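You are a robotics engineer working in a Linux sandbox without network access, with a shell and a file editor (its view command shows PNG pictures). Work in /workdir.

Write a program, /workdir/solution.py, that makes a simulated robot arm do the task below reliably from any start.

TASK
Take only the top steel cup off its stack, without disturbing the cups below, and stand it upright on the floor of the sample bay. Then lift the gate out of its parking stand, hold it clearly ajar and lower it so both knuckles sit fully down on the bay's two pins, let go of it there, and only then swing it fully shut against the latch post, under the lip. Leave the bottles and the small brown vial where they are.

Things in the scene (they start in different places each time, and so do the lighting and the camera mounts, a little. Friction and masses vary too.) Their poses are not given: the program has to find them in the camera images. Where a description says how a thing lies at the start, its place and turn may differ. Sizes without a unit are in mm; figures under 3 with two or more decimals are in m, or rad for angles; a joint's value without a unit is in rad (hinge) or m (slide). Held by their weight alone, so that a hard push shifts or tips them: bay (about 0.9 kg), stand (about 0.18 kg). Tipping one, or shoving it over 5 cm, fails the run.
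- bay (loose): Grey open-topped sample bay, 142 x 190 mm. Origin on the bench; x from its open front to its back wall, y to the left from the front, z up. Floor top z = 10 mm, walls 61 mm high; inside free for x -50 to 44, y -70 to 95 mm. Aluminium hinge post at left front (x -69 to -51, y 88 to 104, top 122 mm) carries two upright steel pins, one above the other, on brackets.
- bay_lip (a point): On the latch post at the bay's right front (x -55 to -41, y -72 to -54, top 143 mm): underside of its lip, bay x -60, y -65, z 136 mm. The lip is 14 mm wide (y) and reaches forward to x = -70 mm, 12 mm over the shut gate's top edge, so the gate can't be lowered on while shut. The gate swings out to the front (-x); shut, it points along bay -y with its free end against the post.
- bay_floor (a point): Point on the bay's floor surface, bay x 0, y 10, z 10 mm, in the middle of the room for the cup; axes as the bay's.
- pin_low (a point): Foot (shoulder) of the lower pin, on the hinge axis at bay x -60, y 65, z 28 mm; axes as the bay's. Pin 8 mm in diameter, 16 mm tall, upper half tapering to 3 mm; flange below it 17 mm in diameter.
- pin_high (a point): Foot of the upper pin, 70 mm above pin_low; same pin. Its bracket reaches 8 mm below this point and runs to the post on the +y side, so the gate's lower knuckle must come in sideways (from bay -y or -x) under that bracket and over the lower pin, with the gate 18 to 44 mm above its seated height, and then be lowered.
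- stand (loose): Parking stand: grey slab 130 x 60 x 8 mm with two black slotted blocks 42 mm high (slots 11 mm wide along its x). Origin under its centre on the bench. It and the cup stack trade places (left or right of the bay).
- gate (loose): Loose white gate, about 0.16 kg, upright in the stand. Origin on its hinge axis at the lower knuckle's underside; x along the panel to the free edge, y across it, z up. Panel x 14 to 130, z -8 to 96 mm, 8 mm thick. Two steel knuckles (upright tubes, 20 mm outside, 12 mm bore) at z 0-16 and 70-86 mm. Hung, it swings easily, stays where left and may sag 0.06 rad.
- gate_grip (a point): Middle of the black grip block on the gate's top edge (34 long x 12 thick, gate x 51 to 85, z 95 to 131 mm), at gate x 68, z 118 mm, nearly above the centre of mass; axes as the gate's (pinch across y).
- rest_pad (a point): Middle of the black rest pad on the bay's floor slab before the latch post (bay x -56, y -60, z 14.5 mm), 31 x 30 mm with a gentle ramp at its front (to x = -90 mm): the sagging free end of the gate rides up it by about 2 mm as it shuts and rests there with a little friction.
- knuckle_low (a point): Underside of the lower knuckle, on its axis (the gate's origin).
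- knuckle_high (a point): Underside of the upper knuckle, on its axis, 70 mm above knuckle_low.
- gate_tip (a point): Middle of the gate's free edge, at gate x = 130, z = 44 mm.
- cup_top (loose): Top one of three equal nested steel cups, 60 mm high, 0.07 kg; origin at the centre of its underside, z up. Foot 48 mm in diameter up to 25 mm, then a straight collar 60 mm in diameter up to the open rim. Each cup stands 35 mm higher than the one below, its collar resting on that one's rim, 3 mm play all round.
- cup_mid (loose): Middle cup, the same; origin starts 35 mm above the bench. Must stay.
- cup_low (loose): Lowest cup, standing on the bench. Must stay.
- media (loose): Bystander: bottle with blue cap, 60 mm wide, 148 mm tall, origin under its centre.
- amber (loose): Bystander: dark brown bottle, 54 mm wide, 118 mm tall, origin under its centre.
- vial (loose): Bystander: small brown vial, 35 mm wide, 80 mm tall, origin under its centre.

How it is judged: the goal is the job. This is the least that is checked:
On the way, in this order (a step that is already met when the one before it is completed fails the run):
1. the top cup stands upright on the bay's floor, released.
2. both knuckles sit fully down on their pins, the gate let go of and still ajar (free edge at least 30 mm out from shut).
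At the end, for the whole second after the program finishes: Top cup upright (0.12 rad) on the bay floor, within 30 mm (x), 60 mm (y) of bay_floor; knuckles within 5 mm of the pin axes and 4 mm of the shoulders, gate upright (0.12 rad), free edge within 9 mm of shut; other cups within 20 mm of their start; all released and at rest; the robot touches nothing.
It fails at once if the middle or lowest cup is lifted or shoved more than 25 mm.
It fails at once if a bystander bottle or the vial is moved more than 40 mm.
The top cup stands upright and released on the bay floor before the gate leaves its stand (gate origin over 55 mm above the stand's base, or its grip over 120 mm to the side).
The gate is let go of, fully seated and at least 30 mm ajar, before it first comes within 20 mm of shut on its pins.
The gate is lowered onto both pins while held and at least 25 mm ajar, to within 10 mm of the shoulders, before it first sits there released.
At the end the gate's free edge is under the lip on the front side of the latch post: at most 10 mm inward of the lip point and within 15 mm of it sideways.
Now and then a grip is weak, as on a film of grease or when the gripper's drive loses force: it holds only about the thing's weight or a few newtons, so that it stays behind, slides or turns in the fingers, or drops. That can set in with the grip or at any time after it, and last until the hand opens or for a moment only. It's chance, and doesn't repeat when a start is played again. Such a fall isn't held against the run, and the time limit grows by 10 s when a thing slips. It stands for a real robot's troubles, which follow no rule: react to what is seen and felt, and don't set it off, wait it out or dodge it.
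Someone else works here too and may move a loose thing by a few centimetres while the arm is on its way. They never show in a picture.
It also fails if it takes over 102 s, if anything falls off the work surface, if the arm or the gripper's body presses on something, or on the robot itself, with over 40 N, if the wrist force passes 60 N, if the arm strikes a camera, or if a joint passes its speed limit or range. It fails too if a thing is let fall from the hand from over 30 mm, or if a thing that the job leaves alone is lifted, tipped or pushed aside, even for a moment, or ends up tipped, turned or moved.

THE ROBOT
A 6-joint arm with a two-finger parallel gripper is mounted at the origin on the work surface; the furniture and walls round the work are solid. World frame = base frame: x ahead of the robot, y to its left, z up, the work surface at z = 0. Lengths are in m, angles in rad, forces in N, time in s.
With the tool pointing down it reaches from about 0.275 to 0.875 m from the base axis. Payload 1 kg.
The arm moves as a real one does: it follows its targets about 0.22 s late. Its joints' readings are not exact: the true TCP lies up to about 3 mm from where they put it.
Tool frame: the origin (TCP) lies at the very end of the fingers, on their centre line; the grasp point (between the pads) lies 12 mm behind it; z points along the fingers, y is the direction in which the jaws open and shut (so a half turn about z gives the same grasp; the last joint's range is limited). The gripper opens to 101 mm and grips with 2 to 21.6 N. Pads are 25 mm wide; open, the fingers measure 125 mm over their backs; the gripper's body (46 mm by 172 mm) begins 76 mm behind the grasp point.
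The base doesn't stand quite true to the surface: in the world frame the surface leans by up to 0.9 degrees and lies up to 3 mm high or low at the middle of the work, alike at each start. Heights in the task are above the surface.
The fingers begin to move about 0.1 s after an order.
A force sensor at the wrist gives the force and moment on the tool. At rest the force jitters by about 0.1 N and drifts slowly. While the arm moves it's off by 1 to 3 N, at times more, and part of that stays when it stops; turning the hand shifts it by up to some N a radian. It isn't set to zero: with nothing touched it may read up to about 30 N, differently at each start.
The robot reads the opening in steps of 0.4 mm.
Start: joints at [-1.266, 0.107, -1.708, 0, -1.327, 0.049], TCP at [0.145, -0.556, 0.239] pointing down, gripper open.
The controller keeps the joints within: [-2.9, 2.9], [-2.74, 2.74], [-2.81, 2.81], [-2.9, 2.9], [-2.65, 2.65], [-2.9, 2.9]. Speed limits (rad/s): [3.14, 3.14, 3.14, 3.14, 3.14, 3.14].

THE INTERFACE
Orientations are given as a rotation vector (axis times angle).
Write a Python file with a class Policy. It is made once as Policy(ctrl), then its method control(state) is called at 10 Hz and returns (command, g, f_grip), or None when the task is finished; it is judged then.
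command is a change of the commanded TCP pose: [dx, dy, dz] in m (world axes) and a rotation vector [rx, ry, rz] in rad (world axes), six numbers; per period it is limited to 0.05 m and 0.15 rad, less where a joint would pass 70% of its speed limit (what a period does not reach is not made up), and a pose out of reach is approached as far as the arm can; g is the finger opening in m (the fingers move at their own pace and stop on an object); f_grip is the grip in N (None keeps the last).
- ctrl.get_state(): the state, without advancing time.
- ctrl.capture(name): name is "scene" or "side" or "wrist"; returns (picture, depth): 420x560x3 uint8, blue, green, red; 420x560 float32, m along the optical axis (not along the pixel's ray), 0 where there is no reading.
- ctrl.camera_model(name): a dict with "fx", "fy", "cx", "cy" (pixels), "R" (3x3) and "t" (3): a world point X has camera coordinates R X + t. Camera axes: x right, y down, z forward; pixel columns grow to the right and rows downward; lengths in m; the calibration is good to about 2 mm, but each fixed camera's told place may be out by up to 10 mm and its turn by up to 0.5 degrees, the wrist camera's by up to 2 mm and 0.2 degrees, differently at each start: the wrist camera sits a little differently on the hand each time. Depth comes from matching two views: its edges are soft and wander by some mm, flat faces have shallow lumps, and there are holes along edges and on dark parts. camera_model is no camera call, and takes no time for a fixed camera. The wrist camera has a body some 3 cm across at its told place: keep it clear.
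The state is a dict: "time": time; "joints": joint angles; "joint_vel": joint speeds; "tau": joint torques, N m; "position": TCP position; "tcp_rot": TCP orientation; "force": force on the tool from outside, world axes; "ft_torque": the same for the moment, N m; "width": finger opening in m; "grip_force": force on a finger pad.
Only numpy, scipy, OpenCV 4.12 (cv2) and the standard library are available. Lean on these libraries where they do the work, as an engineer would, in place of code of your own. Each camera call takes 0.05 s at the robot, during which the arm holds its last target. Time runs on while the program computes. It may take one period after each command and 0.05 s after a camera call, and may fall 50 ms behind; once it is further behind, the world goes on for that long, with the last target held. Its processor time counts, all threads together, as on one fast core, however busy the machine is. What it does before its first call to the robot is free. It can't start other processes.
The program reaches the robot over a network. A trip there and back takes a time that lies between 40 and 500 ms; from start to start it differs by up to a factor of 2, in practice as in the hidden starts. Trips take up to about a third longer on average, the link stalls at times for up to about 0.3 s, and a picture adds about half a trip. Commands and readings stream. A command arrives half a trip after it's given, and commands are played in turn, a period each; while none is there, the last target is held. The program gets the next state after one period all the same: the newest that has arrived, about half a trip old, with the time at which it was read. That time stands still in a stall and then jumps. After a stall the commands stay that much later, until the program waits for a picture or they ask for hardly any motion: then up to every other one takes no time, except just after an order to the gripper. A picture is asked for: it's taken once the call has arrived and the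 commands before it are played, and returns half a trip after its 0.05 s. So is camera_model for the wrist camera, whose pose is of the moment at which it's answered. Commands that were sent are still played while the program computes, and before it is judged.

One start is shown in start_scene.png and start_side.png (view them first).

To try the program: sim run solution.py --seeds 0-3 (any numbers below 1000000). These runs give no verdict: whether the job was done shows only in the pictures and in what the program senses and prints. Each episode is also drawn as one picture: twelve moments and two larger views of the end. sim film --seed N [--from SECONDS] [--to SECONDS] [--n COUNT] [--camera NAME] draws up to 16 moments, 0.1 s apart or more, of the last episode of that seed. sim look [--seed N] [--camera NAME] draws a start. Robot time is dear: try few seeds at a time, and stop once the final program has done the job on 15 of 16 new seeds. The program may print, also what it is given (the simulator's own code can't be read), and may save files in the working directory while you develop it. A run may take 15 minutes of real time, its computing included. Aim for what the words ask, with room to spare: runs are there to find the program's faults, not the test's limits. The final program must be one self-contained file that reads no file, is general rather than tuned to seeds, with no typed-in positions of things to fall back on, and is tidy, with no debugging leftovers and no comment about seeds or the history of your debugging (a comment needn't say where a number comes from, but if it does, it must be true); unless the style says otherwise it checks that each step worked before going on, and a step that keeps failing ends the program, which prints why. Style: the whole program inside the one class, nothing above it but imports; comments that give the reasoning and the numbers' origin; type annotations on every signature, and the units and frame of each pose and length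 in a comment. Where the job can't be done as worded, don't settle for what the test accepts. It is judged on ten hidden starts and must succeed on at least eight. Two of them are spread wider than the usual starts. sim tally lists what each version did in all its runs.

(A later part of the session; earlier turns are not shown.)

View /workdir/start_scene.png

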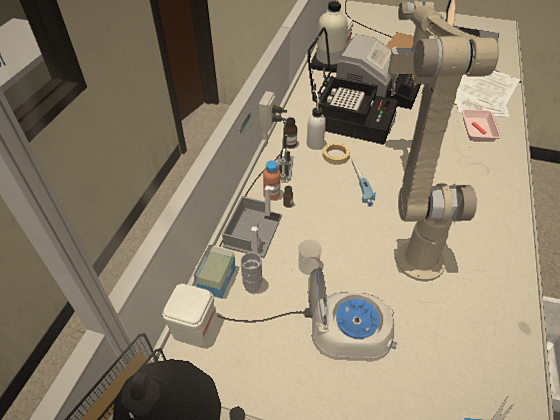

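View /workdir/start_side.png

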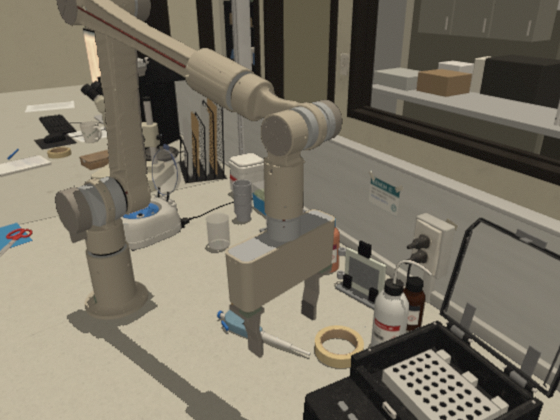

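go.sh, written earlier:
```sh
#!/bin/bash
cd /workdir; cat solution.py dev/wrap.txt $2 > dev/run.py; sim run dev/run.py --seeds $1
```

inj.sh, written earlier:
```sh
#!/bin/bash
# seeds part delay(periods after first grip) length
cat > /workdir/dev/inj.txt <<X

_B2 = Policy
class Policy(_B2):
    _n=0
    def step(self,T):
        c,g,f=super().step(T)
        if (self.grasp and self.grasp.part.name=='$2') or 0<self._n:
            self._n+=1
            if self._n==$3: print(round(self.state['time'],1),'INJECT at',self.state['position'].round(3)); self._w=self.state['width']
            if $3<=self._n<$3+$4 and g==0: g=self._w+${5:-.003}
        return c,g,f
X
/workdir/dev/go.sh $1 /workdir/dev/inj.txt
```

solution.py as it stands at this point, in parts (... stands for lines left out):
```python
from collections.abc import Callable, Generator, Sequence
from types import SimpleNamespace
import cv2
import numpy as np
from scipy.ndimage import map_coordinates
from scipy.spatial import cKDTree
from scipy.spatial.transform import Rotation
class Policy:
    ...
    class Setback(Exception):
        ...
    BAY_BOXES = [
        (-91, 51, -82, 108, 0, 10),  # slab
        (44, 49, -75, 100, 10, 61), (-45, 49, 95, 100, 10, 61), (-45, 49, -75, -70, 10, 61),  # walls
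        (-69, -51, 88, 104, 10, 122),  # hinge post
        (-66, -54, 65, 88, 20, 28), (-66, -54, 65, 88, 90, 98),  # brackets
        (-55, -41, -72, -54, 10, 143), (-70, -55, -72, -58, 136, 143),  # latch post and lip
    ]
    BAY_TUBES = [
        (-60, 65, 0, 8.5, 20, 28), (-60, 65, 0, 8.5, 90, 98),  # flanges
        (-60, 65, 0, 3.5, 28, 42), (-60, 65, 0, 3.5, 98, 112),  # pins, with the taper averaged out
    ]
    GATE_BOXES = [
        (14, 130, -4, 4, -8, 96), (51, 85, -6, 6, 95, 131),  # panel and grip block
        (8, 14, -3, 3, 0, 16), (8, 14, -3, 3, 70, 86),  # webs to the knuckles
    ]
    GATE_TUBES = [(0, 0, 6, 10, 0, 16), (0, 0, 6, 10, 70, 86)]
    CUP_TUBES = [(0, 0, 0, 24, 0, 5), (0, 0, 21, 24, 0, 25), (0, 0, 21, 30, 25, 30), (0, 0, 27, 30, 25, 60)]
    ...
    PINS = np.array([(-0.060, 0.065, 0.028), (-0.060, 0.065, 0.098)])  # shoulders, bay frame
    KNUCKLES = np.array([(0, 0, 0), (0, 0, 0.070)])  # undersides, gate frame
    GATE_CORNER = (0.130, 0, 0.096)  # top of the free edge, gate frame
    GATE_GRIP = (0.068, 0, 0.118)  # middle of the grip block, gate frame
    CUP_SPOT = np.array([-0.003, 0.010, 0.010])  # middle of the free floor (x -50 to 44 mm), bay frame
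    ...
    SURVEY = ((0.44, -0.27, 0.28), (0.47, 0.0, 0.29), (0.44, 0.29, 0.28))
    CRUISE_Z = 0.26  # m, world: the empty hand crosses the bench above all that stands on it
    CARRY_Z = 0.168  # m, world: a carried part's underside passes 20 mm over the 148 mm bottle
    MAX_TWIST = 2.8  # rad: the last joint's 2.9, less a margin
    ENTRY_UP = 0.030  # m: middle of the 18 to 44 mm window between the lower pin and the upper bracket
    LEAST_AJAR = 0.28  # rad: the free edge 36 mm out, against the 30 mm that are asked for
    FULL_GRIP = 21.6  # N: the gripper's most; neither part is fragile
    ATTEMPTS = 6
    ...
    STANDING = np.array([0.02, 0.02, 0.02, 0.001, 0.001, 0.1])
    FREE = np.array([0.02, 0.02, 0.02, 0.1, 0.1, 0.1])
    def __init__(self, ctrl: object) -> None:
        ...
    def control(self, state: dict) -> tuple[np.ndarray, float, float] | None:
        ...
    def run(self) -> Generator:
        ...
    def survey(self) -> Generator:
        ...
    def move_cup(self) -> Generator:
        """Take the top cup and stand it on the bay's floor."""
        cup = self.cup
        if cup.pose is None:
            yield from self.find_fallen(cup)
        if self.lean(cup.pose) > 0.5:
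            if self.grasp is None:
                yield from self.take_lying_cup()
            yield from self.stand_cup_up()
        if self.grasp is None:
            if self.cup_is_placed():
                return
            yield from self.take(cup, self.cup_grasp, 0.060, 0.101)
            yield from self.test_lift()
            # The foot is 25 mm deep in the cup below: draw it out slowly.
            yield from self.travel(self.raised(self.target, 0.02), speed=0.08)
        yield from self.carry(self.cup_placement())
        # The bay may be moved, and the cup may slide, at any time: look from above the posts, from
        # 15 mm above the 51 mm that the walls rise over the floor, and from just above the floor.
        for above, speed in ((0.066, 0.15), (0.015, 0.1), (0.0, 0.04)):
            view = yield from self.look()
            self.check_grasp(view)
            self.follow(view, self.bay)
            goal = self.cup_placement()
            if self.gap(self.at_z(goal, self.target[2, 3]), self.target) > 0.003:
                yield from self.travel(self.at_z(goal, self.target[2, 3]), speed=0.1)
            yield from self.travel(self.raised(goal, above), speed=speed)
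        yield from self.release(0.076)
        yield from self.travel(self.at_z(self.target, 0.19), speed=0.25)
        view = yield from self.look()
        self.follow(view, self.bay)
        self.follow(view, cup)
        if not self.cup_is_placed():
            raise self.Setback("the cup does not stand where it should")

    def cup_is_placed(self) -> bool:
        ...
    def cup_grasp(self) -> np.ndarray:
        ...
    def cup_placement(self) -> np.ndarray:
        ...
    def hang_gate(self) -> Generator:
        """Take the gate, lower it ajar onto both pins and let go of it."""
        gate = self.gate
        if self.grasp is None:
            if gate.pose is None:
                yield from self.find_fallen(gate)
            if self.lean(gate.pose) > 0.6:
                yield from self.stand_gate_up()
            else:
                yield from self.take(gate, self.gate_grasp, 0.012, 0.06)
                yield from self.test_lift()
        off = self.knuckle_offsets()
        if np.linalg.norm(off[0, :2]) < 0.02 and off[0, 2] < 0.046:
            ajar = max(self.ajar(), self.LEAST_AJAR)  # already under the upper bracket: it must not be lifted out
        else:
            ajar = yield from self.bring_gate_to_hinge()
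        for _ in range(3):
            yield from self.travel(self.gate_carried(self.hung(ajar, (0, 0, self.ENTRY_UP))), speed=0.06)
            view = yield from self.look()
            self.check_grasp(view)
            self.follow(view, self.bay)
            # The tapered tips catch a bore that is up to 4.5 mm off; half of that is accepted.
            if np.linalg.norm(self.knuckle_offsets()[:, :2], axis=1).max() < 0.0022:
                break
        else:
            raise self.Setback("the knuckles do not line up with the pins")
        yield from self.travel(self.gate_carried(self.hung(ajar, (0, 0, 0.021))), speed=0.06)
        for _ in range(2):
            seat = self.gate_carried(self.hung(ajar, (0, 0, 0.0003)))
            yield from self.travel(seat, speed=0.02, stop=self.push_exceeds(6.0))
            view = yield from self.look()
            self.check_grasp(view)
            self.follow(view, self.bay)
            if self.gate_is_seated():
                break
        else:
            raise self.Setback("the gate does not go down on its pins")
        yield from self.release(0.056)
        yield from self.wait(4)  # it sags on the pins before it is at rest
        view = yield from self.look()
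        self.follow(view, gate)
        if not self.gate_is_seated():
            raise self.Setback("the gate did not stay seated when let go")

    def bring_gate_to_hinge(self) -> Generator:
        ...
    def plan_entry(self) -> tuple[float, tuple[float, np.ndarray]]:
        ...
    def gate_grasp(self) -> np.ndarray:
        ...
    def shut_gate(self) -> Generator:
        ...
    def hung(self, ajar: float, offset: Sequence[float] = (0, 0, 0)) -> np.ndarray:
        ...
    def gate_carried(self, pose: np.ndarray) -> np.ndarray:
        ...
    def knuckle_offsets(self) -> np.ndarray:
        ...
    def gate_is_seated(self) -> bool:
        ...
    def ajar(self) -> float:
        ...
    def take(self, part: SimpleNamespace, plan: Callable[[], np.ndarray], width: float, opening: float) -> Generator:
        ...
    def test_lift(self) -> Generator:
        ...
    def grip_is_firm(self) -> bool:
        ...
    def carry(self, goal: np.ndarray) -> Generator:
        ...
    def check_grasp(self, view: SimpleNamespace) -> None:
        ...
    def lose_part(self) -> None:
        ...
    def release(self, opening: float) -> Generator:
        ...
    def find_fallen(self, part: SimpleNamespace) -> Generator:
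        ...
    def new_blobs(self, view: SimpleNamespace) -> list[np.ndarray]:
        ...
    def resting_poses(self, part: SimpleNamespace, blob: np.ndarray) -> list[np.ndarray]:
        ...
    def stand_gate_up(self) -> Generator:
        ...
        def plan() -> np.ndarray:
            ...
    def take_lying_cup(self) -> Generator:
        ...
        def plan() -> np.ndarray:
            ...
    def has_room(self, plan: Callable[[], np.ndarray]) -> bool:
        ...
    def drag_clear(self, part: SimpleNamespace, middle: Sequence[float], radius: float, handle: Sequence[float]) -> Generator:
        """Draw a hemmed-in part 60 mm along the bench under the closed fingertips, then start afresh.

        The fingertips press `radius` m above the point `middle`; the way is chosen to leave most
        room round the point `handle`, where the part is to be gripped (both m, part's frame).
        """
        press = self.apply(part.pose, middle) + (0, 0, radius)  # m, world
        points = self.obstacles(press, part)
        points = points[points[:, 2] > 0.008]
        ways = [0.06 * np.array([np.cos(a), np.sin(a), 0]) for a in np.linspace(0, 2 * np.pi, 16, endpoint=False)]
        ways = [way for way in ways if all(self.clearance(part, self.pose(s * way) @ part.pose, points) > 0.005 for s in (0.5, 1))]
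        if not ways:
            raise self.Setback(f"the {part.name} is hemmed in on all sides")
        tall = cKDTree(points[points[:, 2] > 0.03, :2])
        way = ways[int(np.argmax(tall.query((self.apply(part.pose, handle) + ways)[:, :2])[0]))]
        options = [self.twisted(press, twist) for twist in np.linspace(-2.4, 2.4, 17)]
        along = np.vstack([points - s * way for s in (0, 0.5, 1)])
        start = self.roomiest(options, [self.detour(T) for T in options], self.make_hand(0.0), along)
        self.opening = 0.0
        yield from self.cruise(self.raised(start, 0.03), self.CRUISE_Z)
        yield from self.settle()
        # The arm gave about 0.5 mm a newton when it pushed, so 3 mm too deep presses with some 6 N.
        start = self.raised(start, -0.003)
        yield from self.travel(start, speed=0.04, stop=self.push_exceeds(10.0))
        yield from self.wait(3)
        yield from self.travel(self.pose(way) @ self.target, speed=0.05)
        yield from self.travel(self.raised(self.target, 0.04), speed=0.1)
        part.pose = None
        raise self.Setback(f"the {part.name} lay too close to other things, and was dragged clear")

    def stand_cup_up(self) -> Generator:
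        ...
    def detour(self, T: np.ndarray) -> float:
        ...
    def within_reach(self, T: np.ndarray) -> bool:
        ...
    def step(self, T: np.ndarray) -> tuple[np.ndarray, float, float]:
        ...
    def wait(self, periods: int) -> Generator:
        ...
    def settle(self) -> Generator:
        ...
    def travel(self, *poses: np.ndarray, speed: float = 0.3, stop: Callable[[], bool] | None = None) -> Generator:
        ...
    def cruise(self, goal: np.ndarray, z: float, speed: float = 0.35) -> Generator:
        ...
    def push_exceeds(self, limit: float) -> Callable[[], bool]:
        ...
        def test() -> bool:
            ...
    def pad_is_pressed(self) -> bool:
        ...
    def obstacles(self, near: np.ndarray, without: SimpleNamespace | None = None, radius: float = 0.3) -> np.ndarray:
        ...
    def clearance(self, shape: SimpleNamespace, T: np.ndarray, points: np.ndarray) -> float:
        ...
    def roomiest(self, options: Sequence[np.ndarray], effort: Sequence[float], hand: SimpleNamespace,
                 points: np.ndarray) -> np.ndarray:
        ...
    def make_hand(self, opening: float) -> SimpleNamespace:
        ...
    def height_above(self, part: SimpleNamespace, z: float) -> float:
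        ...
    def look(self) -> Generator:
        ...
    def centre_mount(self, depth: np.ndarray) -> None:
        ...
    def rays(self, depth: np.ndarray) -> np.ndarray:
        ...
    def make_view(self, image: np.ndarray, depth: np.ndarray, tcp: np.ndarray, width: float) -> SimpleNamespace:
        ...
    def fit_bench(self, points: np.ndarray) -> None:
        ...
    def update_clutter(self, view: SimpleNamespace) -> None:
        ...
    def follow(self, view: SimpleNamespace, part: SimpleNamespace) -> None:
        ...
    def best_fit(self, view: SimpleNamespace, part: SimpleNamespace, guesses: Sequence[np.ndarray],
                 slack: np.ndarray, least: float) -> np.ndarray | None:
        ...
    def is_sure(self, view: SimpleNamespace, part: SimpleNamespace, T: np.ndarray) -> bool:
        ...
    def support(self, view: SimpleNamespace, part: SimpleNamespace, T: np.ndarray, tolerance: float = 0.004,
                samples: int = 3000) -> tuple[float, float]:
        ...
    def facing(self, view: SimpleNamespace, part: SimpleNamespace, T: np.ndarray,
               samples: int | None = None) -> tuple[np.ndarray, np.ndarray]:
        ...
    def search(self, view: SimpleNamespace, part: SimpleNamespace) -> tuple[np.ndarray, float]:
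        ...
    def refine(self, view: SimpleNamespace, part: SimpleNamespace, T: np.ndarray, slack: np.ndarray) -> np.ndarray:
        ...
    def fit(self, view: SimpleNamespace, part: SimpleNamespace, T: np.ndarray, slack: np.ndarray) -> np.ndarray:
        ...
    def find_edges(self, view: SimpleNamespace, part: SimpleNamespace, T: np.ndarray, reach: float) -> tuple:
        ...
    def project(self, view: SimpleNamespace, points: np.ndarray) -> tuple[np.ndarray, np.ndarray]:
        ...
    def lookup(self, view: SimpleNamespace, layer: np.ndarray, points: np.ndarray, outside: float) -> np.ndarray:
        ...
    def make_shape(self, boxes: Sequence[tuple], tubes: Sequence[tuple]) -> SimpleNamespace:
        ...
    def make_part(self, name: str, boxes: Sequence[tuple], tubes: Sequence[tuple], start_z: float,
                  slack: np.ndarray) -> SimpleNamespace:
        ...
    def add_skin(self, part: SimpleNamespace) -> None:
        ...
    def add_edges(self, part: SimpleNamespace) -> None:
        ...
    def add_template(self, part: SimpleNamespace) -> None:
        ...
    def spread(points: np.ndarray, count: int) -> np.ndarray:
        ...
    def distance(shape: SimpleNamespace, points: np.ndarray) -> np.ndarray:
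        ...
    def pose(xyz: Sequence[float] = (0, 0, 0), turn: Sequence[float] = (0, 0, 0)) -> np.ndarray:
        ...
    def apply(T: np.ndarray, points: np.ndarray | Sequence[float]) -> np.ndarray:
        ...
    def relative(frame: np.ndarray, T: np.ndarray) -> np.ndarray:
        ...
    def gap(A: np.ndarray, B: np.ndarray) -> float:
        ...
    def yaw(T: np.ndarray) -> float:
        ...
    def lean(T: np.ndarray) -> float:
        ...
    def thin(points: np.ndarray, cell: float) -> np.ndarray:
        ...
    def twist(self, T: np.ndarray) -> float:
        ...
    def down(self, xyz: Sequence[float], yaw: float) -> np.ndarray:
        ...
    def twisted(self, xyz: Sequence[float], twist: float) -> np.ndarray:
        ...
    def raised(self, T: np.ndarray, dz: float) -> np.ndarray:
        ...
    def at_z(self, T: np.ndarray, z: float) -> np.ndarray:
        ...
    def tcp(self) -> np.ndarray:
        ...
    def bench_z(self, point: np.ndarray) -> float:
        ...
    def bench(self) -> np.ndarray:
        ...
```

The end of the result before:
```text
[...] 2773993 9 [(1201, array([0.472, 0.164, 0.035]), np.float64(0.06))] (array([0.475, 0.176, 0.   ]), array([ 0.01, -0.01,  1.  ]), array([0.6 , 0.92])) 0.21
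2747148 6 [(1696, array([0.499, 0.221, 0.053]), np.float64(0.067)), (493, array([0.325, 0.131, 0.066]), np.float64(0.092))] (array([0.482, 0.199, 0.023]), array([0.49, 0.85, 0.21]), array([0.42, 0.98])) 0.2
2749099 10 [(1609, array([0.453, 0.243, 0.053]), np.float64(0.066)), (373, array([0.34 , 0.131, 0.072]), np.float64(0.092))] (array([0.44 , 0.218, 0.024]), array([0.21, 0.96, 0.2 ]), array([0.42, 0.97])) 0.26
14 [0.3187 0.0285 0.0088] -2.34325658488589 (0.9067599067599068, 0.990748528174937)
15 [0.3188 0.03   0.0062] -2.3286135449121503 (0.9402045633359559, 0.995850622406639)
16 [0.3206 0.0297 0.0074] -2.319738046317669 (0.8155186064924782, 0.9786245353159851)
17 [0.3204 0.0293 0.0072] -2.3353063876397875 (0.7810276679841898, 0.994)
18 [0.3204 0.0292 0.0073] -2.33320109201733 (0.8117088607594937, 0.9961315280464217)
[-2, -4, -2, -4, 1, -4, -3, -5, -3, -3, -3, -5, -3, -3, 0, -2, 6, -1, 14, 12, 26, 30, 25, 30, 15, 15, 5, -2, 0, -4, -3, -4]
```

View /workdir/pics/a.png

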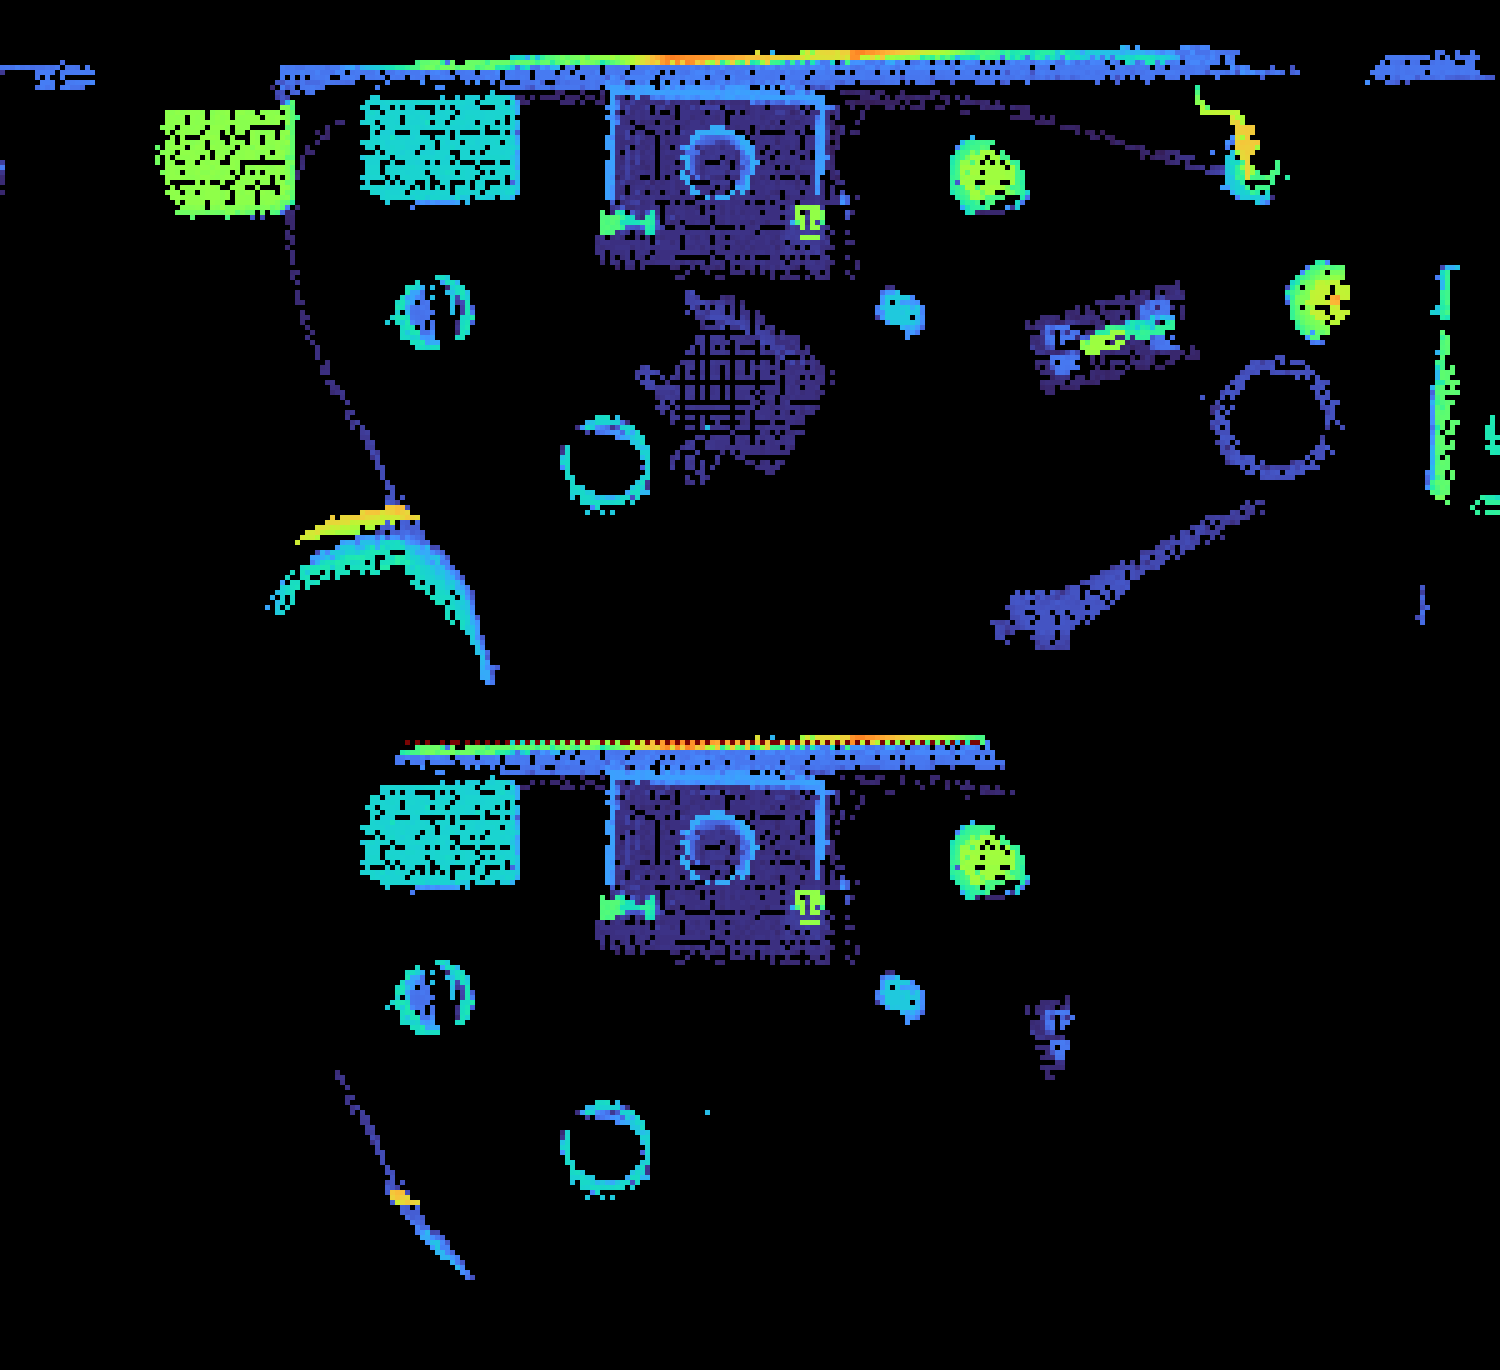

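```bash
cd /workdir; python3 - <<'E'
s=open('solution.py').read()
def rep(a,b,n=1):
    global s
    assert s.count(a)==n,(a,s.count(a)); s=s.replace(a,b)
rep('''        ways = [0.06 * np.array([np.cos(a), np.sin(a), 0]) for a in np.linspace(0, 2 * np.pi, 16, endpoint=False)]
        ways = [way for way in ways if all(self.clearance(part, self.pose(s * way) @ part.pose, points) > 0.005 for s in (0.5, 1))]
''','''        handle = self.apply(part.pose, handle)
        ways = [0.05 * np.array([np.cos(a), np.sin(a), 0]) for a in np.linspace(0, 2 * np.pi, 24, endpoint=False)]
        ways = [way for way in ways if np.linalg.norm((handle + way)[:2]) > 0.29  # the arm reaches in to 0.275 m
                and all(self.clearance(part, self.pose(s * way) @ part.pose, points) > 0.005 for s in (0.5, 1))]
''')
rep("(self.apply(part.pose, handle) + ways)","(handle + ways)");rep("part 60 mm along","part 50 mm along")
rep('''            yield from self.test_lift()
            # The foot''','''            if cup.pose[2, 3] > 0.05:
                self.stack = cup.pose
            yield from self.test_lift()
            # The foot''')
open('solution.py','w').write(s)
E
dev/inj.sh 14,15,18 cup 32 4; dev/inj.sh 16 gate 42 4;  dev/inj.sh 19 gate 30 4
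```

```text
seed 14: stopped at 40.94 s: the arm or the gripper's body pressed on something with over 40 N (arm wrist1 on microscope_c5) (40.94 s, 1.66 s of it while the program computed)
  peaks (forces smoothed over 0.04 s; joint_speed as a share of its limit): {'wrist_N': 8.04, 'joint_speed': 0.45}
  printed:
    16.8 INJECT at [0.455 0.239 0.205]
    17.7 s, move_cup: the cup slipped out of the hand
    26.8 s, move_cup: the cup lay too close to other things, and was dragged clear
seed 15: ran (73.35 s, 3.51 s of it while the program computed)
  peaks (forces smoothed over 0.04 s; joint_speed as a share of its limit): {'wrist_N': 3.33, 'joint_speed': 0.44}
  printed:
    17.1 INJECT at [0.476 0.233 0.205]
    17.9 s, move_cup: the cup slipped out of the hand
    Done: the cup is in the bay and the gate is hung and shut.
    end: cup [-8.2  9.8  9.4] knuckles [[0.8, 1.8, -0.4], [-0.7, -0.8, -0.4]] out 2.5 bay [ 0.578 -0.024] -0.02
    log 2800632
seed 18: ran (34.91 s, 2.5 s of it while the program computed)
  peaks (forces smoothed over 0.04 s; joint_speed as a share of its limit): {'wrist_N': 1.06, 'joint_speed': 0.37}; upsets: ['bay was moved 35 mm at 17.6 s']
  printed:
    16.5 INJECT at [0.431 0.179 0.205]
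    17.3 s, move_cup: the cup slipped out of the hand
    33.5 s, move_cup: there is no room for the hand
    33.5 s, move_cup: there is no room for the hand
    33.5 s, move_cup: there is no room for the hand
    33.5 s, move_cup: there is no room for the hand
    33.5 s, move_cup: there is no room for the hand
    Giving up: move_cup failed 6 times, for the reasons above.
    end: cup [-50.6 136.3  14.9] knuckles [[53.7, -305.7, -14.9], [53.4, -304.2, -14.9]] out -31.6 bay [0.505 0.004] -0.05
    log 2796191
seed 14 drawn, picture: /workdir/pics/film_34_14.png
seed 15 drawn, picture: /workdir/pics/film_34_15.png
seed 18 drawn, picture: /workdir/pics/film_34_18.png
3 run
seed 16: ran (81.88 s, 3.5 s of it while the program computed)
  peaks (forces smoothed over 0.04 s; joint_speed as a share of its limit): {'wrist_N': 6.12, 'joint_speed': 0.45}; upsets: ['bay was moved 20 mm at 16.8 s']
  printed:
    37.6 INJECT at [ 0.455 -0.003  0.277]
    38.4 s, hang_gate: the gate slipped out of the hand
    46.4 s, hang_gate: the gate lay too close to other things, and was dragged clear
    Done: the cup is in the bay and the gate is hung and shut.
    end: cup [-8.1 11.8  9.3] knuckles [[0.9, 0.9, -0.8], [-0.3, -1.6, -0.8]] out 2.4 bay [0.578 0.013] -0.03
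    log 2810019
seed 16 drawn, picture: /workdir/pics/film_35_16.png
1 run
seed 19: ran (85.92 s, 3.13 s of it while the program computed)
  peaks (forces smoothed over 0.04 s; joint_speed as a share of its limit): {'wrist_N': 9.74, 'joint_speed': 0.51}
  printed:
    39.1 INJECT at [0.462 0.337 0.273]
    39.9 s, hang_gate: the gate slipped out of the hand
    48.5 s, hang_gate: the gate lay too close to other things, and was dragged clear
    Done: the cup is in the bay and the gate is hung and shut.
    end: cup [-2.  11.2  9. ] knuckles [[0.8, 1.3, -0.6], [-0.7, -1.3, -0.7]] out 2.3 bay [ 0.509 -0.004] 0.07
    log 2818589
seed 19 drawn, picture: /workdir/pics/film_36_19.png
1 run
```

```bash
cd /workdir; wc -l solution.py; sed -n 1,480p solution.py
```

```bash
cd /workdir; sed -n 480,1000p solution.py
```

```bash
cd /workdir; cat dev/go.sh dev/inj.sh dev/wrap.txt; ls dev; sim tally
```

```text
1193 solution.py
from collections.abc import Callable, Generator, Sequence
from types import SimpleNamespace

import cv2
import numpy as np
from scipy.ndimage import map_coordinates
from scipy.spatial import cKDTree
from scipy.spatial.transform import Rotation


class Policy:
    """Stand the top cup in the bay, hang the gate on its pins, let go, and push it shut.

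    Everything is measured with the wrist camera, by fitting box-and-tube models to its pictures.
    The last look before each contact is taken from close by, with the held part and its goal in
    the same picture, so that the errors of the joint readings and the camera mount cancel.

    The task is a script of generators that yield one command per period. A step whose check fails
    raises Setback; its stage then starts again from what is seen, and gives up after ATTEMPTS.

    Units: m, rad, N and s, except in the shape tables, which are in mm. A pose is a 4x4 matrix,
    in the world frame unless its comment names another. "Height" is measured from the bench.
    """

    class Setback(Exception):
        """A step's check failed; the message says why."""

    # Shapes in mm, each in its own frame as the task defines it. Boxes are (x0, x1, y0, y1, z0, z1),
    # upright tubes (x, y, inner radius, outer radius, z0, z1). Sizes come from the task's text; what
    # it leaves out (slab outline, wall thicknesses, brackets, webs) was read off wrist pictures.
    BAY_BOXES = [
        (-91, 51, -82, 108, 0, 10),  # slab
        (44, 49, -75, 100, 10, 61), (-45, 49, 95, 100, 10, 61), (-45, 49, -75, -70, 10, 61),  # walls
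        (-69, -51, 88, 104, 10, 122),  # hinge post
        (-66, -54, 65, 88, 20, 28), (-66, -54, 65, 88, 90, 98),  # brackets
        (-55, -41, -72, -54, 10, 143), (-70, -55, -72, -58, 136, 143),  # latch post and lip
    ]
    BAY_TUBES = [
        (-60, 65, 0, 8.5, 20, 28), (-60, 65, 0, 8.5, 90, 98),  # flanges
        (-60, 65, 0, 3.5, 28, 42), (-60, 65, 0, 3.5, 98, 112),  # pins, with the taper averaged out
    ]
    GATE_BOXES = [
        (14, 130, -4, 4, -8, 96), (51, 85, -6, 6, 95, 131),  # panel and grip block
        (8, 14, -3, 3, 0, 16), (8, 14, -3, 3, 70, 86),  # webs to the knuckles
    ]
    GATE_TUBES = [(0, 0, 6, 10, 0, 16), (0, 0, 6, 10, 70, 86)]
    CUP_TUBES = [(0, 0, 0, 24, 0, 5), (0, 0, 21, 24, 0, 25), (0, 0, 21, 30, 25, 30), (0, 0, 27, 30, 25, 60)]

    # Points from the task's text, in m.
    PINS = np.array([(-0.060, 0.065, 0.028), (-0.060, 0.065, 0.098)])  # shoulders, bay frame
    KNUCKLES = np.array([(0, 0, 0), (0, 0, 0.070)])  # undersides, gate frame
    GATE_CORNER = (0.130, 0, 0.096)  # top of the free edge, gate frame
    GATE_GRIP = (0.068, 0, 0.118)  # middle of the grip block, gate frame
    CUP_SPOT = np.array([-0.003, 0.010, 0.010])  # middle of the free floor (x -50 to 44 mm), bay frame

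    # TCP positions (m, world) from which three pictures cover the bench in front of the arm.
    SURVEY = ((0.44, -0.27, 0.28), (0.47, 0.0, 0.29), (0.44, 0.29, 0.28))
    CRUISE_Z = 0.26  # m, world: the empty hand crosses the bench above all that stands on it
    CARRY_Z = 0.168  # m, world: a carried part's underside passes 20 mm over the 148 mm bottle
    MAX_TWIST = 2.8  # rad: the last joint's 2.9, less a margin
    ENTRY_UP = 0.030  # m: middle of the 18 to 44 mm window between the lower pin and the upper bracket
    LEAST_AJAR = 0.28  # rad: the free edge 36 mm out, against the 30 mm that are asked for
    FULL_GRIP = 21.6  # N: the gripper's most; neither part is fragile
    ATTEMPTS = 6

    # How far a fit may leave its first guess: x, y, z (m) and turns about them (rad), part's frame.
    STANDING = np.array([0.02, 0.02, 0.02, 0.001, 0.001, 0.1])
    FREE = np.array([0.02, 0.02, 0.02, 0.1, 0.1, 0.1])

    def __init__(self, ctrl: object) -> None:
        """Build the models; this is free, as it comes before the first call to the robot."""
        self.ctrl = ctrl
        # A part's stated start: the top cup two steps of 35 mm up; the gate's origin 16 mm up, as
        # its panel reaches 8 mm below that and stands on an 8 mm slab; the bay open to the arm.
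        self.bay = self.make_part("bay", self.BAY_BOXES, self.BAY_TUBES, 0.0, self.STANDING)
        self.gate = self.make_part("gate", self.GATE_BOXES, self.GATE_TUBES, 0.016, self.FREE)
        self.cup = self.make_part("cup", [], self.CUP_TUBES, 0.070, self.FREE)
        self.state: dict = {}
        self.target = np.eye(4)  # commanded TCP pose
        self.idle = 0  # periods for which the target has not changed
        self.opening, self.squeeze = 0.101, self.FULL_GRIP  # finger orders, m and N
        self.grasp: SimpleNamespace | None = None  # what is in the hand, and how
        self.lens: dict | None = None  # wrist camera's intrinsics, pixels
        self.mount = np.eye(4)  # wrist camera's pose, tool frame
        self.plane: np.ndarray | None = None  # bench: z = plane . (x, y, 1), m, world
        self.clutter = np.zeros((0, 3))  # all that was seen standing on the bench, m, world
        self.background = self.clutter  # the same when the present stage began
        self.wall_x = np.inf  # m, world
        self.stack = np.eye(4)  # pose of the top cup while it was on its stack
        self.script = self.run()

    def control(self, state: dict) -> tuple[np.ndarray, float, float] | None:
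        """Give the script's next command, or None when it has ended."""
        self.state = state
        return next(self.script, None)

    # ---------------------------------------------------------------- the task

    def run(self) -> Generator:
        """Do the stages in order, repeating one whose check fails."""
        self.target = self.tcp()
        for stage in (self.survey, self.move_cup, self.hang_gate, self.shut_gate):
            self.background = self.clutter
            for _ in range(self.ATTEMPTS):
                try:
                    yield from stage()
                    break
                except self.Setback as reason:
                    print(f"{self.state['time']:.1f} s, {stage.__name__}: {reason}")
            else:
                print(f"Giving up: {stage.__name__} failed {self.ATTEMPTS} times, for the reasons above.")
                return
        print("Done: the cup is in the bay and the gate is hung and shut.")

    def survey(self) -> Generator:
        """Find the three parts and the wall, keeping the best sighting of each part."""
        parts = (self.bay, self.gate, self.cup)
        best = dict.fromkeys((part.name for part in parts), 0.45)  # other things score under 0.4
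        for spot in self.SURVEY:
            yield from self.cruise(self.down(spot, 0.0), spot[2])
            view = yield from self.look()
            for part in parts:
                guess, score = self.search(view, part)
                if score > best[part.name]:
                    best[part.name], part.pose = score, self.refine(view, part, guess, part.slack)
        missing = [part.name for part in parts if part.pose is None]
        if missing:
            raise self.Setback(f"could not find: {', '.join(missing)}")
        self.stack = self.cup.pose
        # The wall is the farthest tall thing behind the bay.
        x = self.clutter[(self.clutter[:, 2] > 0.1) & (abs(self.clutter[:, 1] - self.bay.pose[1, 3]) < 0.1), 0]
        self.wall_x = float(np.median(x[x > np.percentile(x, 98) - 0.015]))

    def move_cup(self) -> Generator:
        """Take the top cup and stand it on the bay's floor."""
        cup = self.cup
        if cup.pose is None:
            yield from self.find_fallen(cup)
        if self.lean(cup.pose) > 0.5:
            if self.grasp is None:
                yield from self.take_lying_cup()
            yield from self.stand_cup_up()
        if self.grasp is None:
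            if self.cup_is_placed():
                return
            yield from self.take(cup, self.cup_grasp, 0.060, 0.101)
            if cup.pose[2, 3] > 0.05:
                self.stack = cup.pose
            yield from self.test_lift()
            # The foot is 25 mm deep in the cup below: draw it out slowly.
            yield from self.travel(self.raised(self.target, 0.02), speed=0.08)
        yield from self.carry(self.cup_placement())
        # The bay may be moved, and the cup may slide, at any time: look from above the posts, from
        # 15 mm above the 51 mm that the walls rise over the floor, and from just above the floor.
        for above, speed in ((0.066, 0.15), (0.015, 0.1), (0.0, 0.04)):
            view = yield from self.look()
            self.check_grasp(view)
            self.follow(view, self.bay)
            goal = self.cup_placement()
            if self.gap(self.at_z(goal, self.target[2, 3]), self.target) > 0.003:
                yield from self.travel(self.at_z(goal, self.target[2, 3]), speed=0.1)
            yield from self.travel(self.raised(goal, above), speed=speed)
        yield from self.release(0.076)
        yield from self.travel(self.at_z(self.target, 0.19), speed=0.25)
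        view = yield from self.look()
        self.follow(view, self.bay)
        self.follow(view, cup)
        if not self.cup_is_placed():
            raise self.Setback("the cup does not stand where it should")

    def cup_is_placed(self) -> bool:
        """Whether the cup stands on the floor, well inside the room that the task allows it."""
        off = self.relative(self.bay.pose, self.cup.pose)[:3, 3] - self.CUP_SPOT  # m, bay frame
        return bool((abs(off) < (0.02, 0.045, 0.005)).all() and self.lean(self.cup.pose) < 0.1)

    def cup_grasp(self) -> np.ndarray:
        """TCP pose on an upright cup's collar, turned to keep the hand clear of its neighbours."""
        # Fingertips 36 mm up the cup: 24 mm of pad on the collar, 11 mm above the next cup's rim.
        spot = self.apply(self.cup.pose, (0, 0, 0.036))
        points = self.obstacles(spot)
        points = points[np.linalg.norm(points[:, :2] - spot[:2], axis=1) > 0.042]
        options = [self.twisted(spot, twist) for twist in np.linspace(-self.MAX_TWIST, self.MAX_TWIST, 29)]
        return self.roomiest(options, [self.detour(T) for T in options], self.make_hand(0.101), points)

    def cup_placement(self) -> np.ndarray:
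        """TCP pose that stands the held cup in the bay."""
        # The camera goes to the arm's side: there it is clear of the wall and sees both posts.
        # Once the hand is that way round it stays so, as there is no room to turn it in the bay.
        twists = (-self.MAX_TWIST, self.MAX_TWIST)
        if self.gap(self.at_z(self.target, 0), self.bay.pose) < 0.08 and abs(self.twist(self.target)) > 2.5:
            twists = (np.sign(self.twist(self.target)) * self.MAX_TWIST,)
        options, effort = [], []
        for shift in ((0, 0, 0), (-0.007, 0, 0), (0, 0.012, 0), (-0.007, 0.012, 0), (0, -0.012, 0)):
            spot = self.apply(self.bay.pose, self.CUP_SPOT + shift)
            for twist in twists:
                T = self.twisted(spot, twist)
                # Centre the cup's middle on the spot, with its lowest point on the floor, however it hangs.
                skin = self.apply(T @ self.grasp.pose, self.cup.skin)
                T[:3, 3] += spot - (*self.apply(T @ self.grasp.pose, (0, 0, 0.03))[:2], skin[:, 2].min())
                options.append(T)
                effort.append(0.3 * np.linalg.norm(shift) + 0.001 * abs(twist - self.twist(self.target)))
        points = np.vstack([self.obstacles(spot, self.bay), self.apply(self.bay.pose, self.bay.edge)])
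        return self.roomiest(options, effort, self.make_hand(0.076), points)

    def hang_gate(self) -> Generator:
        """Take the gate, lower it ajar onto both pins and let go of it."""
        gate = self.gate
        if self.grasp is None:
            if gate.pose is None:
                yield from self.find_fallen(gate)
            if self.lean(gate.pose) > 0.6:
                yield from self.stand_gate_up()
            else:
                yield from self.take(gate, self.gate_grasp, 0.012, 0.06)
                yield from self.test_lift()
        off = self.knuckle_offsets()
        if np.linalg.norm(off[0, :2]) < 0.02 and off[0, 2] < 0.046:
            ajar = max(self.ajar(), self.LEAST_AJAR)  # already under the upper bracket: it must not be lifted out
        else:
            ajar = yield from self.bring_gate_to_hinge()
        for _ in range(3):
            yield from self.travel(self.gate_carried(self.hung(ajar, (0, 0, self.ENTRY_UP))), speed=0.06)
            view = yield from self.look()
            self.check_grasp(view)
            self.follow(view, self.bay)
            # The tapered tips catch a bore that is up to 4.5 mm off; half of that is accepted.
            if np.linalg.norm(self.knuckle_offsets()[:, :2], axis=1).max() < 0.0022:
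                break
        else:
            raise self.Setback("the knuckles do not line up with the pins")
        yield from self.travel(self.gate_carried(self.hung(ajar, (0, 0, 0.021))), speed=0.06)
        for _ in range(2):
            seat = self.gate_carried(self.hung(ajar, (0, 0, 0.0003)))
            yield from self.travel(seat, speed=0.02, stop=self.push_exceeds(6.0))
            view = yield from self.look()
            self.check_grasp(view)
            self.follow(view, self.bay)
            if self.gate_is_seated():
                break
        else:
            raise self.Setback("the gate does not go down on its pins")
        yield from self.release(0.056)
        yield from self.wait(4)  # it sags on the pins before it is at rest
        view = yield from self.look()
        self.follow(view, gate)
        if not self.gate_is_seated():
            raise self.Setback("the gate did not stay seated when let go")

    def bring_gate_to_hinge(self) -> Generator:
        """Carry the gate to beside the pins, at the entry height; return the angle (rad) to hang it at."""
        yield from self.travel(self.raised(self.target, 0.03), speed=0.08, stop=self.push_exceeds(8.0))
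        yield from self.carry(self.gate_carried(self.hung(*self.plan_entry()[1])))
        view = yield from self.look()
        self.check_grasp(view)
        self.follow(view, self.bay)
        ajar, entry = self.plan_entry()
        goal = self.gate_carried(self.hung(*entry))
        yield from self.travel(self.at_z(goal, self.target[2, 3]), speed=0.15)
        for _ in range(3):
            yield from self.travel(goal, speed=0.15)
            view = yield from self.look()
            self.check_grasp(view)
            self.follow(view, self.bay)
            goal = self.gate_carried(self.hung(*entry))
            if self.gap(goal, self.target) < 0.005:
                return ajar
        raise self.Setback("the gate does not keep its place beside the pins")

    def plan_entry(self) -> tuple[float, tuple[float, np.ndarray]]:
        """Choose the angle (rad) to hang the gate at, and the arguments of hung() to come in from.

        The vial may stand within the gate's swing. Every choice is rated by its least clearance on
        the way down, sideways in and round to shut; 0.55 rad, straight from the front, is preferred.
        """
        outline = self.make_shape([(-10, 130, -4, 4, -8, 300)], [])  # drawn upwards to cover its descent
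        others = self.obstacles(self.apply(self.bay.pose, self.PINS[0]), self.bay, 0.2)
        others = others[others[:, 2] > 0.015]  # the seated gate passes 20 mm above the bench
        lip = self.apply(self.bay.pose, self.bay.edge[self.bay.edge[:, 2] > 0.14])
        points = np.vstack([others, lip])
        plans, swing = [], np.inf
        for ajar in (self.LEAST_AJAR, 0.33, 0.39, 0.47, 0.55):
            swing = min(swing, self.clearance(outline, self.hung(ajar), others))
            for side in (0.0, np.pi / 4, np.pi / 2):  # from the bay's -x round to its -y
                # A 20 mm knuckle passes a 17 mm flange with 11 mm to spare when their axes are 30 mm apart.
                way = -0.03 * np.array([np.cos(side), np.sin(side), 0])
                for turn in (0.0, -0.2):
                    room = min(self.clearance(outline, self.hung(ajar + s * turn, s * way + (0, 0, self.ENTRY_UP)), points)
                               for s in (0, 0.5, 1))
                    rating = min(room, swing) + 0.02 * ajar - 0.001 * side + 0.005 * turn
                    plans.append((rating, ajar, (ajar + turn, way + (0, 0, self.ENTRY_UP))))
        return plans[int(np.argmax([plan[0] for plan in plans]))][1:]

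    def gate_grasp(self) -> np.ndarray:
        """TCP pose across the grip block, with the camera over the knuckles if the wrist allows."""
        gate = self.gate.pose
        if self.lean(gate) < 0.12:
            # In its 11 mm slots the 8 mm panel leans by up to 0.09 rad. The closing fingers turn it
            # upright about the slots' middle, gate z = 9 mm, so aim at where the block will be then.
            pivot = self.apply(gate, (0, 0, 0.009))
            gate = self.bench() @ self.pose(turn=(0, 0, self.yaw(gate)))
            gate[:3, 3] = pivot - 0.009 * gate[:3, 2]
        # Fingertips 5 mm above the block's foot leave the most length to slide before it is lost.
        T = gate @ self.pose((self.GATE_GRIP[0], 0, 0.100), (0, np.pi, 0))
        return T if abs(self.twist(T)) < self.MAX_TWIST else T @ self.pose(turn=(0, 0, np.pi))

    def shut_gate(self) -> Generator:
        """Push the released gate round with one finger of the open hand until it meets the post."""
        # An open hand cannot drag the light bay along, as a grip slightly off the true arc would.
        # It leans outwards so that its front fingertip meets the panel below the block: a push above
        # the upper knuckle would rock the gate on its pins and leave the lower corner out.
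        opening = 0.056
        astride = self.pose((0.070, 0, 0.100), (0, np.pi, 0))  # TCP poses, gate frame
        push = self.pose((0.070, -0.004, 0.072), (0.2, 0, 0)) @ self.pose((0, opening / 2, 0), (0, np.pi, 0))
        off = self.pose((0, -0.012, 0))  # tool frame: the finger drawn back from the panel
        if self.gate.pose is None:
            yield from self.find_fallen(self.gate)
        if not self.gate_is_seated():
            raise self.Setback("the gate is not on its pins")
        ajar = self.ajar()
        start = self.hung(ajar) @ astride
        if self.gap(start, self.target) > 0.015 or abs(self.twist(start) - self.twist(self.target)) > 0.3:
            yield from self.travel(self.at_z(self.target, max(self.target[2, 3], start[2, 3] + 0.06)), speed=0.15)
            self.opening = opening
            yield from self.travel(self.raised(start, 0.06))
            yield from self.travel(start, speed=0.1)
        yield from self.travel(self.hung(ajar) @ push @ off, speed=0.06)
        yield from self.travel(*[self.hung(a) @ push for a in np.linspace(max(ajar, 0.02), 0.02, 8)], speed=0.035)
        view = yield from self.look()
        self.gate.pose = self.hung(0.02)
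        self.follow(view, self.bay)
        self.follow(view, self.gate)
        # Shut, the panel is 1 mm from the post, and the block moves about half as far as the free edge.
        # From just short of there, creep on until the pad feels the post, but 5 mm at most.
        left = max(self.ajar() * 0.130 + 0.001, 0.0) / 2  # m
        yield from self.travel(self.target @ self.pose((0, left - 0.001, 0)), speed=0.02)
        yield from self.travel(self.target @ self.pose((0, 0.005, 0)), speed=0.0025, stop=self.pad_is_pressed)
        yield from self.wait(3)
        yield from self.travel(self.target @ off, speed=0.05)
        # Rise clear of the block, then move to where the camera sees both hinge and latch.
        yield from self.travel(self.raised(self.target, 0.08), self.hung(0, (0, -0.03, 0.095)) @ astride, speed=0.15)
        view = yield from self.look()
        self.follow(view, self.bay)
        self.follow(view, self.gate)
        # Left alone, the gate's top leans back by up to 3 mm in the knuckles' play; the task allows 9.
        if not self.gate_is_seated() or abs(self.ajar()) * 0.130 > 0.005:
            raise self.Setback("the gate is not fully shut")

    def hung(self, ajar: float, offset: Sequence[float] = (0, 0, 0)) -> np.ndarray:
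        """The gate's pose when `ajar` rad open and `offset` (m, bay frame) away from its seat."""
        return self.bay.pose @ self.pose(self.PINS[0] + offset, (0, 0, -np.pi / 2 - ajar))

    def gate_carried(self, pose: np.ndarray) -> np.ndarray:
        """TCP pose that puts the gate, as it now sits in the fingers, at `pose`."""
        return pose @ np.linalg.inv(self.grasp.pose)

    def knuckle_offsets(self) -> np.ndarray:
        """Each knuckle's offset from its pin's shoulder, m, bay frame."""
        return self.apply(self.relative(self.bay.pose, self.gate.pose), self.KNUCKLES) - self.PINS

    def gate_is_seated(self) -> bool:
        """Whether both knuckles are down on the shoulders, and round their pins rather than beside them."""
        off = self.knuckle_offsets()
        # The lower knuckle is hidden under the upper one, so its place is the less certain.
        return bool((abs(off[:, 2]) < 0.002).all() and (np.linalg.norm(off[:, :2], axis=1) < (0.009, 0.0045)).all())

    def ajar(self) -> float:
        """Angle (rad) by which the gate's free edge stands out from shut."""
        x, y, _ = self.apply(self.relative(self.bay.pose, self.gate.pose), self.GATE_CORNER) - self.PINS[1]
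        return float(np.arctan2(-x, -y))

    # ---------------------------------------------------------------- holding things

    def take(self, part: SimpleNamespace, plan: Callable[[], np.ndarray], width: float, opening: float) -> Generator:
        """Close on a part `width` m wide at the TCP pose plan(), coming in `opening` m open."""
        back = self.pose((0, 0, -0.05))  # tool frame: the fingertips clear the part's top by 19 mm or more
        self.opening = opening
        if self.gap(plan(), self.target) > 0.02:  # after a poor grip the fingers are still round the part
            yield from self.cruise(plan() @ back, self.CRUISE_Z)
        # The part may be moved at any time. Go down only after a look from right above it, and close
        # only after a look with the fingers round it.
        for _ in range(5):
            view = yield from self.look()
            self.follow(view, part)
            goal = plan()
            off = self.relative(goal, self.target)
            askew = max(np.linalg.norm(off[:2, 3]), 0.04 * np.linalg.norm(Rotation.from_matrix(off[:3, :3]).as_rotvec()))
            if askew < 0.004 and off[2, 3] > -0.003:
                yield from self.travel(goal, speed=0.05)
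                break
            if askew > 0.012:
                yield from self.travel(self.target @ self.pose((0, 0, -0.05 - off[2, 3])), goal @ back, speed=0.15)
                continue
            blocked = self.push_exceeds(10.0)
            yield from self.travel(goal @ self.pose((0, 0, off[2, 3])), goal, speed=0.1, stop=blocked)
            yield from self.settle()
            if blocked():
                yield from self.travel(goal @ back, speed=0.1)
                raise self.Setback(f"the fingers met something on the way to the {part.name}")
        else:
            raise self.Setback(f"the {part.name} does not keep still")
        self.opening = 0.0
        for _ in range(25):
            yield from self.wait(1)
            if self.state["width"] < width + 0.003:
                break
        yield from self.wait(2)
        if abs(self.state["width"] - width) > 0.004 or not self.grip_is_firm():
            yield from self.release(opening)
            raise self.Setback(f"no firm grip on the {part.name}")
        self.grasp = SimpleNamespace(part=part, width=width, opening=opening, pose=self.relative(goal, part.pose))

    def test_lift(self) -> Generator:
        """Lift by 15 mm, too little to leave the stack or the slots; put the part back if the grip fails."""
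        part, opening = self.grasp.part, self.grasp.opening
        start = part.pose[2, 3]
        yield from self.travel(self.raised(self.target, 0.015), speed=0.06)
        view = yield from self.look()
        self.check_grasp(view)
        risen = part.pose[2, 3] - start
        if risen < 0.011 or not self.grip_is_firm():
            yield from self.travel(self.raised(self.target, -risen), speed=0.05)
            part.pose = self.raised(part.pose, -risen)
            yield from self.release(opening)
            raise self.Setback(f"the grip on the {part.name} gave way")

    def grip_is_firm(self) -> bool:
        """Whether the pads press with at least half of the force that was ordered."""
        return self.state["grip_force"] > self.squeeze / 2

    def carry(self, goal: np.ndarray) -> Generator:
        """Carry the held part over everything on the bench to above the TCP pose `goal`."""
        part = self.grasp.part
        part.pose = self.target @ self.grasp.pose
        z = self.target[2, 3] - self.height_above(part, self.CARRY_Z)
        yield from self.travel(self.at_z(self.target, z), speed=0.15)
        yield from self.cruise(self.at_z(goal, z), z, speed=0.25)

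    def check_grasp(self, view: SimpleNamespace) -> None:
        """Measure how the held part now sits in the fingers."""
        grasp, part = self.grasp, self.grasp.part
        # Flat pads let a part slide, and turn about the jaws' axis, but hardly turn otherwise.
        slack = np.r_[self.FREE[:3], 0.005 + 0.1 * grasp.pose[1, :3] ** 2]
        pose = self.refine(view, part, view.tcp @ grasp.pose, slack)
        if not self.is_sure(view, part, pose):
            pads = np.array([0, 0, -0.012])  # grasp point, m, tool frame
            slipped = [view.tcp @ self.pose(pads + (0, 0, slide), (0, turn, 0)) @ self.pose(-pads) @ grasp.pose
                       for slide in (0, 0.008, 0.016, 0.024) for turn in np.linspace(-0.75, 0.75, 11)]
            pose = self.best_fit(view, part, [pose] + slipped, slack, 0.15)
        if pose is None:
            if self.state["grip_force"] < 0.3:  # nothing between the pads
                self.lose_part()
            raise self.Setback(f"cannot make out the {part.name} in the hand")
        grasp.pose, part.pose = self.relative(view.tcp, pose), pose

    def lose_part(self) -> None:
        """Note that the held part is gone and has to be looked for."""
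        part = self.grasp.part
        self.opening, self.squeeze = self.grasp.opening, self.FULL_GRIP
        self.grasp = part.pose = None
        raise self.Setback(f"the {part.name} slipped out of the hand")

    def release(self, opening: float) -> Generator:
        """Once the arm is at rest, open the fingers to `opening` m."""
        yield from self.settle()
        if self.grasp:
            self.grasp.part.pose = self.tcp() @ self.grasp.pose
        self.grasp, self.opening, self.squeeze = None, opening, self.FULL_GRIP
        for _ in range(25):
            yield from self.wait(1)
            if self.state["width"] > opening - 0.004:
                return
        raise self.Setback("the fingers do not open")

    # ---------------------------------------------------------------- after a fall

    def find_fallen(self, part: SimpleNamespace) -> Generator:
        """Look for a lost part, first from above where the hand is, then along the whole bench."""
        self.opening = 0.101
        x, y = self.tcp()[:2, 3]
        here = (np.clip(x - 0.02, 0.36, self.SURVEY[1][0]), y, self.SURVEY[1][2])
```

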